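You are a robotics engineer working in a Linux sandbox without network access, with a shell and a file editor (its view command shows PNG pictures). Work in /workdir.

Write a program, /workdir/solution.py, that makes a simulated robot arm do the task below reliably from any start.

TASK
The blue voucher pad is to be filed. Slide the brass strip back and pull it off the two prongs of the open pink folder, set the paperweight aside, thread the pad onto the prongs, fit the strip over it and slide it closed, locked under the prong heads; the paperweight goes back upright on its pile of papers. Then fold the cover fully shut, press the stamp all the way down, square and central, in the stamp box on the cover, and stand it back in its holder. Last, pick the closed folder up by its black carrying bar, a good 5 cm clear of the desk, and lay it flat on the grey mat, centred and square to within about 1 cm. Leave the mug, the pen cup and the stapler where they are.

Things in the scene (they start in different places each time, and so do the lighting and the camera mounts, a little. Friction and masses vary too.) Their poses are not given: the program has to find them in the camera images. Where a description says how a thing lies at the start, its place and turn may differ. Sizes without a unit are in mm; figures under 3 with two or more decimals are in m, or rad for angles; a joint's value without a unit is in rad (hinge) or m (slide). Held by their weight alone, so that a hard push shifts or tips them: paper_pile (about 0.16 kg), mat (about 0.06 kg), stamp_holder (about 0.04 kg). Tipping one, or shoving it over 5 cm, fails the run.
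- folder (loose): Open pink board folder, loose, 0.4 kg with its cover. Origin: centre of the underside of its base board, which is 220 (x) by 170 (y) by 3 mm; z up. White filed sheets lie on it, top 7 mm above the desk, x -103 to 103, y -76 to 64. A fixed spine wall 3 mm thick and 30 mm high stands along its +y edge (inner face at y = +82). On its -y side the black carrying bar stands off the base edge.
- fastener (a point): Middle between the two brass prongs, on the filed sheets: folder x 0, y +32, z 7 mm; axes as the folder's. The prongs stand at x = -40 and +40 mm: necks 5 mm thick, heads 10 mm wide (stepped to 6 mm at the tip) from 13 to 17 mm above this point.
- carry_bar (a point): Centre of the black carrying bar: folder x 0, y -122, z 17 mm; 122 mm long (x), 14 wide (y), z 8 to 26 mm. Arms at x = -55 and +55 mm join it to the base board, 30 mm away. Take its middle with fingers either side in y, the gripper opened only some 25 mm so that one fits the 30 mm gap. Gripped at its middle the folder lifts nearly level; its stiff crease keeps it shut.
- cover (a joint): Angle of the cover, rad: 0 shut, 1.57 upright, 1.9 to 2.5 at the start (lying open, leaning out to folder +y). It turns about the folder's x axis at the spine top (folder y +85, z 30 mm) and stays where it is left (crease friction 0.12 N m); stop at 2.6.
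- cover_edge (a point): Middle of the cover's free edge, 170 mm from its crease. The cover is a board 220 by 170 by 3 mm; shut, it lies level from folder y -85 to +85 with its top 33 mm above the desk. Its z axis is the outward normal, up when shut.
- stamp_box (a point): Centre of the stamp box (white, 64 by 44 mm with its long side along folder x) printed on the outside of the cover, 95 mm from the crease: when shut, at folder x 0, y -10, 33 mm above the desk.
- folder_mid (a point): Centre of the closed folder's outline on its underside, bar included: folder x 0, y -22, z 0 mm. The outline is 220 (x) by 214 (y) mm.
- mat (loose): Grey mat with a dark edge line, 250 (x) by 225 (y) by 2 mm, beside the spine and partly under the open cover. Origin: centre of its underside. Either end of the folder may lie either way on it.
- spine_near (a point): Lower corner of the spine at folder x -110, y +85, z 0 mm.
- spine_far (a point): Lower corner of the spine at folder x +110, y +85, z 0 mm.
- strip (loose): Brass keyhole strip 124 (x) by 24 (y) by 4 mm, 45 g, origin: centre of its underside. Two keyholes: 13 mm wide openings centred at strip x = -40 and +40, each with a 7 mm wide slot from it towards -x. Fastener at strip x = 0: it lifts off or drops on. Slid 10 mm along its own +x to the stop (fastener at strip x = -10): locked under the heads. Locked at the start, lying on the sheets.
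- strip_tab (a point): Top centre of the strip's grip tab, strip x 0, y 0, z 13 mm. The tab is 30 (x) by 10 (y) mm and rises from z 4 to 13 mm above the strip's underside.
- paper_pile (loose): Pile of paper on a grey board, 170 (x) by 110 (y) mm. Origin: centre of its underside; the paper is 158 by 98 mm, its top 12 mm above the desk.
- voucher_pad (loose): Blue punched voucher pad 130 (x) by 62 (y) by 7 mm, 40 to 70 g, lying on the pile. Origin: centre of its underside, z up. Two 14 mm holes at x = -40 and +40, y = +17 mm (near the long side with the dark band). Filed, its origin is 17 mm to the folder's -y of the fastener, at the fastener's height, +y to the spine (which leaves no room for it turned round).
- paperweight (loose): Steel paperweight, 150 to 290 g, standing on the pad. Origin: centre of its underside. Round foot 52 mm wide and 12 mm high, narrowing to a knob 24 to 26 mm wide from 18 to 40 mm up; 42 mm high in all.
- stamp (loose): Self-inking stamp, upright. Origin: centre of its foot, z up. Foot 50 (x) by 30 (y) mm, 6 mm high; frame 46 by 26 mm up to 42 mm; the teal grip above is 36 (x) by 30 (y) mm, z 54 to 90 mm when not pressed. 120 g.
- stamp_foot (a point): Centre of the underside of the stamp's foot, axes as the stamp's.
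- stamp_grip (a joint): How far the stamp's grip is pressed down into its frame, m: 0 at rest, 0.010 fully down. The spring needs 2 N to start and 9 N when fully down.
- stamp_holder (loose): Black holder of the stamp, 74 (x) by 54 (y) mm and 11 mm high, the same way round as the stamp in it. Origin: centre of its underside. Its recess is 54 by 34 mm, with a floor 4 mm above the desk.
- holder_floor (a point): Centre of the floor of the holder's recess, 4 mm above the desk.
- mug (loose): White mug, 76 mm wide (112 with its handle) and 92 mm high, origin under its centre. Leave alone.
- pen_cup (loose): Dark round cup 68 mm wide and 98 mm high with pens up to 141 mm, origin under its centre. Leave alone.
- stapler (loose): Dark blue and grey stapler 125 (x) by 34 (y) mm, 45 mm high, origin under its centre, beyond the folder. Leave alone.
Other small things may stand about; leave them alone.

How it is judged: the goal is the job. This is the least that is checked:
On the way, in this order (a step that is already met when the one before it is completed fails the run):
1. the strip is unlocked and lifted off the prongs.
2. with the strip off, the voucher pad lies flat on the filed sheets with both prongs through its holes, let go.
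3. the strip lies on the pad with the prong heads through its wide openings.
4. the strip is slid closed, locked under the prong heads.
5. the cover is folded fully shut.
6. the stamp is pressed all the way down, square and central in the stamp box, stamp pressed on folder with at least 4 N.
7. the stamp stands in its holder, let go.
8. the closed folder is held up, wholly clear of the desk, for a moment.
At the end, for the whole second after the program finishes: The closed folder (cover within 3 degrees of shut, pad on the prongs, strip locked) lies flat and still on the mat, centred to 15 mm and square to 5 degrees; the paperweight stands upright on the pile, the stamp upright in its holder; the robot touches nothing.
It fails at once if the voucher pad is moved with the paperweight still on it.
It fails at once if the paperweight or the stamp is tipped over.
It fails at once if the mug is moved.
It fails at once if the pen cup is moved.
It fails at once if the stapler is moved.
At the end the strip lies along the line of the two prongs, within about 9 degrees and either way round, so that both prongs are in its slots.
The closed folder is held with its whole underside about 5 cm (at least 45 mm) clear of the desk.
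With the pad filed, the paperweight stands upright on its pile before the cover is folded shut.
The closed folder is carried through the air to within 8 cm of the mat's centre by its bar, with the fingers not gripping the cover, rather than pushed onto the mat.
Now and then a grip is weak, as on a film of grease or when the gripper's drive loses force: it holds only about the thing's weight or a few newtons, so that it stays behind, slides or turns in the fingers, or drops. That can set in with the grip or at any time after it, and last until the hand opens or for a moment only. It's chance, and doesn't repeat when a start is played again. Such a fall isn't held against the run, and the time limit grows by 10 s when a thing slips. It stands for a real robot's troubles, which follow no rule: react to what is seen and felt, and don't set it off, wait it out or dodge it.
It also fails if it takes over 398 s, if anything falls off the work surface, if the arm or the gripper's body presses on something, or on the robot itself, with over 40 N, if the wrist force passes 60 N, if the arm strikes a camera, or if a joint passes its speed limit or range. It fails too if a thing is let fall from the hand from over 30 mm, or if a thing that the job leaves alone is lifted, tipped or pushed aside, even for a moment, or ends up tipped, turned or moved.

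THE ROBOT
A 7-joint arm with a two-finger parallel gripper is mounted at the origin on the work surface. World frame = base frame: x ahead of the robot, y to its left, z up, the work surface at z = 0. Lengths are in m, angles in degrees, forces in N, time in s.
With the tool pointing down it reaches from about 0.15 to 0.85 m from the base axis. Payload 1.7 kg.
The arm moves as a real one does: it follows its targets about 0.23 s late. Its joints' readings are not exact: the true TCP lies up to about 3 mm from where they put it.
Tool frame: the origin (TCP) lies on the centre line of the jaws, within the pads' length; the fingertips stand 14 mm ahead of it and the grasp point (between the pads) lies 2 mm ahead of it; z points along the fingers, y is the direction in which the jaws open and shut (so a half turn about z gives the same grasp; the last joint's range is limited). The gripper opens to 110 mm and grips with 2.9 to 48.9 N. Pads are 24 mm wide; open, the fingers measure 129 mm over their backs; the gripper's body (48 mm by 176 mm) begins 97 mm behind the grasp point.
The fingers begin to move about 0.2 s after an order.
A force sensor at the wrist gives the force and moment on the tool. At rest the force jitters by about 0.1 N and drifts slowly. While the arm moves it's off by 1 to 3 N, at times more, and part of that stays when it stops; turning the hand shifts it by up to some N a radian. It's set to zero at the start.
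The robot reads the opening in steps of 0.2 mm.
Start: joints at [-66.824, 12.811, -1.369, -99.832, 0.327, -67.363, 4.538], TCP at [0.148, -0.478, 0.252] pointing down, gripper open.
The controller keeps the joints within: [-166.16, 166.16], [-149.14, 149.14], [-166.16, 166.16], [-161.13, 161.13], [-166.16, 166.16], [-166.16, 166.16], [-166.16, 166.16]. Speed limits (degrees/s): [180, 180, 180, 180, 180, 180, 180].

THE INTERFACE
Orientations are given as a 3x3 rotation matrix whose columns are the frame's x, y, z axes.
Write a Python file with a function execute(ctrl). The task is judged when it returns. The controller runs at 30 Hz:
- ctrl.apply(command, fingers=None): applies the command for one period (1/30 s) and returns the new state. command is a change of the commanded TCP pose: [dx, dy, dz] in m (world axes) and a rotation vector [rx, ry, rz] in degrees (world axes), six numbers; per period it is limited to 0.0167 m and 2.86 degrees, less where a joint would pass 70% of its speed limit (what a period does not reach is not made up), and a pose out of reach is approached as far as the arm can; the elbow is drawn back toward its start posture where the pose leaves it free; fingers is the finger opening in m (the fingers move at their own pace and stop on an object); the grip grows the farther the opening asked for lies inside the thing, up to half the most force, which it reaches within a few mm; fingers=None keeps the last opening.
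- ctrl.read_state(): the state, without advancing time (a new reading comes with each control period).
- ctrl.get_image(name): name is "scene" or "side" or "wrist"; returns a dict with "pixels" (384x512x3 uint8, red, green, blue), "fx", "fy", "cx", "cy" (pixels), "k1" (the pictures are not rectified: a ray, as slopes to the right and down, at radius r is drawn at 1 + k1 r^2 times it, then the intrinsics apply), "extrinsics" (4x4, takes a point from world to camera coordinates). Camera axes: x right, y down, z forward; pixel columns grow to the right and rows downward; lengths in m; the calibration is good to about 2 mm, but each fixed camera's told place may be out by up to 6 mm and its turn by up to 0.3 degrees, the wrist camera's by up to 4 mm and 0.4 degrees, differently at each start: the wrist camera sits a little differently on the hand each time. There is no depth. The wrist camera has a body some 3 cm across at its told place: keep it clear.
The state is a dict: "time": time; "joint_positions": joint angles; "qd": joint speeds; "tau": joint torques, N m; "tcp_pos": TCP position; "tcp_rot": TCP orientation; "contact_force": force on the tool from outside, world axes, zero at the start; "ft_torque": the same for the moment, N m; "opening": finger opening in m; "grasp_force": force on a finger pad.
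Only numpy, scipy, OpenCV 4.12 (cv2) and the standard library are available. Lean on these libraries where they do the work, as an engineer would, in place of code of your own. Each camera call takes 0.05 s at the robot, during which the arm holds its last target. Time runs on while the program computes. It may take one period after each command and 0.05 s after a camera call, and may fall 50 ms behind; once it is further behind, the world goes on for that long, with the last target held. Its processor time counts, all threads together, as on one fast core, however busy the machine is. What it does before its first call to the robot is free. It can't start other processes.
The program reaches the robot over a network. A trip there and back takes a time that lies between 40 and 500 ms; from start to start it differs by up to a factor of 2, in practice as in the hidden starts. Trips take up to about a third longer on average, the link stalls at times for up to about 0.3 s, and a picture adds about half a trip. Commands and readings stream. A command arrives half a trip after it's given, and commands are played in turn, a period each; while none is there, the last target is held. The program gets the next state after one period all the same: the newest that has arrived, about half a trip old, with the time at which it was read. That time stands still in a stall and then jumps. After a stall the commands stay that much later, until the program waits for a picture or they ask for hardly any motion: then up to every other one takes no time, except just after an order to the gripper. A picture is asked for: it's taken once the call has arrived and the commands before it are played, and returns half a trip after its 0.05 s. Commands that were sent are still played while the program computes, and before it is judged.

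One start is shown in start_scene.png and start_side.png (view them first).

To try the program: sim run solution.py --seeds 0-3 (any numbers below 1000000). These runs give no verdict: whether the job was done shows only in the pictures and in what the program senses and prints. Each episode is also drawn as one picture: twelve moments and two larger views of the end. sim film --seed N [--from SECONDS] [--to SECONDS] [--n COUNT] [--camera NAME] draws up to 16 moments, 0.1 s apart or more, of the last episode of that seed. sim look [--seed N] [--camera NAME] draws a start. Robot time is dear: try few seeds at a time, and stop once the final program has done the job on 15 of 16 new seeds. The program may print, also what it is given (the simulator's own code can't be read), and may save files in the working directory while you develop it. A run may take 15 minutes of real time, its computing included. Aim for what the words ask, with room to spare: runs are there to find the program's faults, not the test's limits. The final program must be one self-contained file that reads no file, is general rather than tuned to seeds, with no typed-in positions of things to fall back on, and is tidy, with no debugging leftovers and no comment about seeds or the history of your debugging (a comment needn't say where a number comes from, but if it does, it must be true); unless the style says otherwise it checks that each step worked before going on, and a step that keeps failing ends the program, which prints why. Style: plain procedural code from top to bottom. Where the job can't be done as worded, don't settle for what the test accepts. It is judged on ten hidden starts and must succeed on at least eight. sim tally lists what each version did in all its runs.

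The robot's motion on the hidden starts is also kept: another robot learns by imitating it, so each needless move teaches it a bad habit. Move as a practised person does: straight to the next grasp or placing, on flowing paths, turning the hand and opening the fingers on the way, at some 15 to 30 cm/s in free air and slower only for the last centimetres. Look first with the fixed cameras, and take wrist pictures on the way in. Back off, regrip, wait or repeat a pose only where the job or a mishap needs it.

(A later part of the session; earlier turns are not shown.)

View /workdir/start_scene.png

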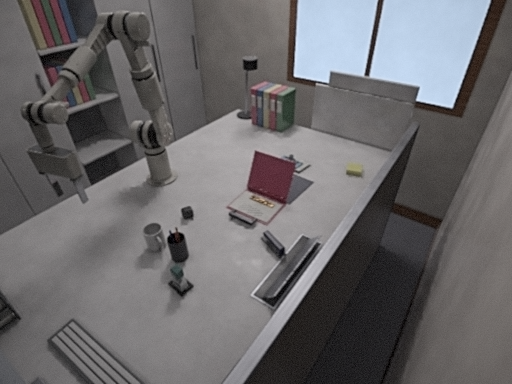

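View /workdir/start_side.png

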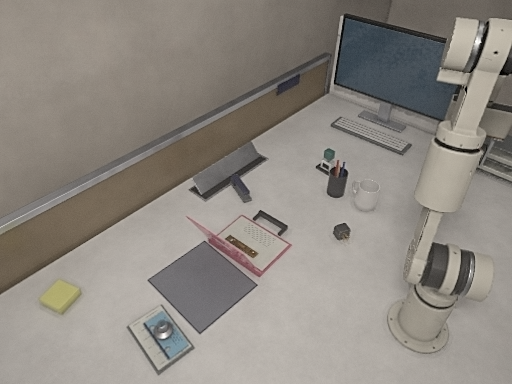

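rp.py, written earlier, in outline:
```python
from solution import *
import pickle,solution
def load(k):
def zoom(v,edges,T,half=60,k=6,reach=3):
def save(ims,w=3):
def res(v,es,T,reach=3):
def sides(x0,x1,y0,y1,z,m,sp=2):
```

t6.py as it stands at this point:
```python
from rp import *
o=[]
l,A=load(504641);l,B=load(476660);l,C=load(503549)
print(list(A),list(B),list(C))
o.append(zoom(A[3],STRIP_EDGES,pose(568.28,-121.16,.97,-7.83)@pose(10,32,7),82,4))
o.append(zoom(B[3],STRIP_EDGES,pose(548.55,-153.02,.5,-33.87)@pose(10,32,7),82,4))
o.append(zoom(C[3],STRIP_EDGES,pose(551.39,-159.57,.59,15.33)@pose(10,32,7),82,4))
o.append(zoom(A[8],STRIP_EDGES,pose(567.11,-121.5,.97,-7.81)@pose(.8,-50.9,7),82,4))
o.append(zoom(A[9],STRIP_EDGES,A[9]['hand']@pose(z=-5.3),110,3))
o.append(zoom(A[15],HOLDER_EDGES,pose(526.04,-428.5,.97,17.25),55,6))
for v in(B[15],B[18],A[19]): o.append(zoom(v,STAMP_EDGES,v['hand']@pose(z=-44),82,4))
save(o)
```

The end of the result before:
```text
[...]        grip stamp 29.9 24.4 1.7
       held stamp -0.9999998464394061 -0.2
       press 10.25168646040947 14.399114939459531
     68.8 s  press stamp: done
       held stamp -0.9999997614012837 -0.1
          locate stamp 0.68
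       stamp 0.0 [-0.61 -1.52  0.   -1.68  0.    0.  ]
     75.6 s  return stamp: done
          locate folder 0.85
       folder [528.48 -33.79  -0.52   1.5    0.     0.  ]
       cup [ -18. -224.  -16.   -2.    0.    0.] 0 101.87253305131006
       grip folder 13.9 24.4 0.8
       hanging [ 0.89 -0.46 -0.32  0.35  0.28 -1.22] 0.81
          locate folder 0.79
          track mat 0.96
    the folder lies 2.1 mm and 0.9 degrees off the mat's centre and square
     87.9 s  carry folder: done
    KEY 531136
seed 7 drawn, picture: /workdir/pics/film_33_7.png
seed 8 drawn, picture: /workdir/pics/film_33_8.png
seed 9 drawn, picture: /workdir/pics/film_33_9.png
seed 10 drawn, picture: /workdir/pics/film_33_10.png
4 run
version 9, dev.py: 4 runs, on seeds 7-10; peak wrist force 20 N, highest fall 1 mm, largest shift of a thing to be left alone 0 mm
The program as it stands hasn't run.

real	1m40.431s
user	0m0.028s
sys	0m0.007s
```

```bash
cd /workdir; cat > t6.py <<'E'
from rp import *
l,A=load(504641)
dump(l,24.9,26.3,2,pose(454.14,503.76,11.35,10.71));dump(l,40.3,45.6,3,pose(567.04,-121.56,.93,-7.82))
l,B=load(520430);l,C=load(476334)
o=[zoom(B[3],STRIP_EDGES,pose(598.03,-103.06,1,-1.7)@pose(10,32,7),82,4),zoom(A[9],STRIP_EDGES,pose(567.04,-121.56,.93,-7.82)@pose(1.3,-51.45,7.4),82,4),zoom(A[10],STRIP_EDGES,A[10]['hand']@pose(z=-5.3),110,3),
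zoom(B[13],SHUT_FOLDER_EDGES,pose(596.88,-110,1,-1.8),110,3),zoom(C[13],SHUT_FOLDER_EDGES,pose(536.55,25.84,.2,2.1),110,3),zoom(B[5],PAD_EDGES,pose(412.03,457.95,11.3,2.63),82,4)]
save(o)
print(res(B[3],sides(-62,62,-12,12,4,BRASS),pose(598.03,-103.06,1,-1.7)@pose(10,32,7)))
for v,T in((B[13],pose(596.88,-110,1,-1.8)),(C[13],pose(536.55,25.84,.2,2.1))):print(res(v,sides(-110,110,-85,85,33,PINK)+sides(-30,30,-31.3,11.2,33,LIGHT),T))
E
python3 t6.py
```

View /workdir/d/a.png

```text
24.93 0.054 [ 0.08 -0.08  3.23 -0.01 -0.01  0.01] [-1.81  0.88  0.09] 76.0 0.0
24.99 0.054 [ 0.08 -0.02  2.7  -0.01 -0.02  0.01] [-2.    0.94  0.29] 76.0 0.0
25.05 0.054 [ 0.04  0.06  2.44 -0.   -0.02  0.02] [-2.04  0.94 -0.  ] 76.0 0.0
25.12 0.054 [ 0.08  0.02  2.17 -0.   -0.03  0.01] [-2.17  0.94  0.14] 76.0 0.0
25.19 0.054 [ 0.11 -0.03  2.05 -0.01 -0.03  0.01] [-2.05  1.06  0.09] 76.0 0.0
25.27 0.054 [ 0.06  0.02  2.04  0.   -0.04  0.01] [-2.35  1.25  0.82] 76.0 0.4
25.32 0.054 [ 0.07 -0.02  1.99 -0.01 -0.03  0.  ] [-2.36  1.09  0.67] 76.0 0.3
25.39 0.054 [ 0.16 -0.06  2.02  0.   -0.05 -0.  ] [-2.15  0.88  0.75] 71.5 0.2
25.45 0.054 [ 0.19 -0.09  1.99 -0.   -0.05 -0.  ] [-2.03  0.91  1.56] 63.6 0.6
25.53 0.054 [ 0.19 -0.05  2.   -0.   -0.05 -0.  ] [-2.35  0.91  1.9 ] 61.8 24.5
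25.57 None [ 0.19 -0.07  2.   -0.   -0.05 -0.  ] [-2.45  0.92  1.84] 61.8 24.5
25.66 None [ 0.19 -0.05  1.99 -0.01 -0.05 -0.  ] [-2.2   0.81  1.78] 61.8 25.1
25.73 None [ 0.18 -0.1   1.94 -0.01 -0.05 -0.01] [-2.19  1.08  2.4 ] 61.9 3.4
25.79 None [ 0.25 -0.08  2.02 -0.01 -0.06 -0.  ] [-2.27  1.35  2.45] 61.9 1.8
25.86 None [ 0.25 -0.12  1.97 -0.01 -0.06 -0.01] [-2.32  1.37  2.6 ] 61.9 1.6
25.93 None [ 0.25 -0.05  1.98 -0.   -0.07 -0.01] [-2.1   1.13  2.51] 61.9 1.5
25.98 None [ 0.28 -0.12  1.98 -0.01 -0.07 -0.01] [-1.95  1.42  2.7 ] 61.9 1.4
26.05 None [ 0.14 -0.22  2.02 -0.01 -0.05 -0.03] [-1.61  1.44  1.22] 61.9 0.8
26.12 None [-1.04 -0.91  3.29  0.01  0.12 -0.16] [-2.11  0.86 -0.83] 61.9 0.7
26.2 None [-1.83 -1.42  7.75  0.02  0.21 -0.25] [-2.33  1.24 -0.97] 61.6 0.3
26.26 0.076 [-1.54 -1.36 13.82  0.04  0.17 -0.24] [-2.35  0.51 -1.05] 56.3 0.0

40.41 None [  1.3  -51.62  14.76  -0.12  -0.    -0.01] [-1.78  0.28 -0.06] 22.1 0.0
40.49 0.002 [  1.37 -51.57  13.91  -0.12  -0.02  -0.01] [-1.83  0.64 -0.07] 22.1 0.0
40.61 0.002 [  1.43 -51.59  13.36  -0.12  -0.03  -0.01] [-1.74  0.49 -0.28] 22.1 0.0
40.7 0.002 [  1.42 -51.57  13.15  -0.12  -0.03  -0.01] [-1.55  0.41  0.06] 22.1 0.0
40.79 0.002 [  1.42 -51.56  13.03  -0.12  -0.03  -0.01] [-1.64  0.57 -0.07] 22.1 0.0
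40.91 0.002 [  1.34 -51.54  12.87  -0.12  -0.02  -0.01] [-1.61  0.16 -0.13] 18.4 0.0
41.0 0.002 [  1.36 -51.59  12.85  -0.12  -0.02  -0.01] [-2.04  0.47  0.81] 9.8 24.5
41.08 None [  1.37 -51.52  12.81  -0.12  -0.02  -0.  ] [-2.81  0.92  2.77] 9.8 24.5
41.21 None [  1.4  -51.53  12.82  -0.12  -0.01  -0.01] [-3.82  1.47  6.51] 9.8 24.5
41.31 None [  1.38 -51.55  12.82  -0.12  -0.    -0.01] [-4.17  1.5   7.77] 9.8 24.5
41.39 None [  1.38 -51.58  12.8   -0.12   0.    -0.01] [-4.33  1.65  8.82] 9.8 24.5
41.51 None [  1.39 -51.56  12.82  -0.12   0.    -0.01] [-3.38  1.17  4.49] 9.8 24.5
41.61 None [  1.13 -51.48  13.37  -0.12   0.03   0.  ] [-1.88  0.48 -0.87] 9.8 24.4
41.7 None [ -0.11 -51.34  16.34  -0.12   0.18   0.02] [-1.58  0.59 -1.33] 10.0 6.2
41.81 None [ -0.13 -51.28  23.5   -0.17   0.16   0.01] [-1.01  0.5  -1.12] 9.3 24.5
41.89 None [  0.65 -50.36  30.    -0.24   0.03  -0.02] [-1.54 -0.47 -0.69] 9.3 24.4
41.99 None [  1.31 -44.94  35.92  -0.29  -0.07  -0.03] [-1.76 -0.32 -0.88] 9.3 24.4
42.09 None [  2.44 -34.41  39.18  -0.22  -0.19  -0.02] [-1.56  0.31  0.12] 9.3 24.4
42.2 None [  1.68 -19.6   39.69  -0.1   -0.08   0.  ] [-1.67  0.12 -0.45] 9.3 24.5
42.3 None [ 0.65 -5.07 39.32 -0.03  0.05  0.01] [-1.98  0.65 -0.75] 9.3 24.5
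42.41 None [ 0.44  9.87 38.91  0.04  0.04  0.01] [-2.    1.02 -0.37] 9.3 24.5
42.52 None [ 0.27 21.49 38.61  0.1   0.02  0.02] [-1.81  0.7  -0.52] 9.3 24.5
43.01 None [-0.03 31.29 38.35 -0.03 -0.01 -0.02] [-1.89  0.35 -0.59] 9.3 24.5
43.11 None [-0.03 31.54 38.36 -0.03 -0.01 -0.01] [-1.68  0.39 -0.58] 9.3 24.4
43.22 None [ 0.02 31.67 38.38 -0.02 -0.02 -0.01] [-1.95  0.5  -0.58] 9.3 24.4
43.32 None [ 0.04 31.77 38.39 -0.01 -0.02 -0.01] [-1.92  0.37 -0.58] 9.3 24.5
43.36 None [ 0.06 31.81 38.37 -0.01 -0.03 -0.01] [-1.96  0.53 -0.65] 9.3 24.4
43.36 None [ 0.06 31.81 38.37 -0.01 -0.03 -0.01] [-1.96  0.53 -0.65] 9.3 24.4
43.6 None [ 1.01 32.22 36.45 -0.05 -0.12 -0.  ] [-1.95  0.48 -0.78] 9.3 24.4
43.71 None [ 1.1  32.46 34.26 -0.07 -0.07 -0.  ] [-1.9   0.7  -0.94] 9.3 24.5
43.81 None [ 1.   32.54 33.   -0.08 -0.02 -0.  ] [-1.79  0.92 -0.45] 9.3 24.5
43.9 None [ 1.25 32.59 32.1  -0.09 -0.04 -0.01] [-1.51  0.48 -0.71] 9.3 24.4
44.01 None [ 1.31 32.66 30.53 -0.1  -0.03 -0.01] [-1.94  0.74 -0.58] 9.3 24.5
44.09 None [ 1.28 32.71 29.26 -0.1  -0.01 -0.01] [-1.85  0.55 -0.48] 9.3 24.4
44.21 None [ 1.34 32.8  27.62 -0.1  -0.02 -0.01] [-1.84  0.7  -0.4 ] 9.3 24.4
44.31 None [ 1.3  32.85 26.18 -0.1  -0.01 -0.01] [-1.64  0.44 -0.42] 9.3 24.4
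44.41 None [ 1.33 32.9  24.82 -0.09 -0.01 -0.01] [-1.7   0.37 -0.26] 9.3 24.4
44.51 None [ 1.38 32.93 23.54 -0.08 -0.02 -0.01] [-3.1   1.    7.04] 9.3 24.5
44.6 None [ 1.6  32.88 23.49 -0.09 -0.05 -0.02] [-4.25  1.12 11.95] 9.3 24.5
44.71 None [ 2.07 32.78 23.46 -0.07 -0.12 -0.03] [-5.66  1.24 17.44] 9.3 24.5
44.8 None [ 2.3  32.71 23.39 -0.08 -0.16 -0.04] [-5.97  1.38 19.59] 9.3 24.5
44.9 None [ 2.36 32.69 23.4  -0.07 -0.17 -0.05] [-5.96  1.42 19.66] 9.3 24.5
45.01 None [ 2.36 32.71 23.51 -0.07 -0.18 -0.04] [-2.59  0.5   8.02] 9.3 24.5
45.11 0.022 [ 2.23 32.81 23.56 -0.06 -0.15 -0.04] [-1.1  -0.07  3.85] 9.3 24.5
45.21 0.022 [ 1.97 32.98 23.53 -0.05 -0.11 -0.04] [-0.87 -0.09  4.08] 9.3 24.5
45.28 0.022 [ 1.98 32.96 23.58 -0.06 -0.1  -0.02] [-1.02  0.37  4.74] 9.3 24.5
45.39 0.022 [ 1.94 32.93 23.53 -0.05 -0.09 -0.  ] [-0.91  1.6   6.34] 9.3 24.5
45.51 0.022 [ 1.84 32.9  23.46 -0.03 -0.07  0.01] [-1.09  0.62  0.49] 10.5 0.0

[ 0.41  0.56 -0.07 -1.2 ]
[-0.39  0.43 -0.42 -1.15 -0.1   0.71  0.08 -0.62]
[ 0.25  0.75 -0.68 -1.16  0.62  1.15 -0.14 -0.46]
```

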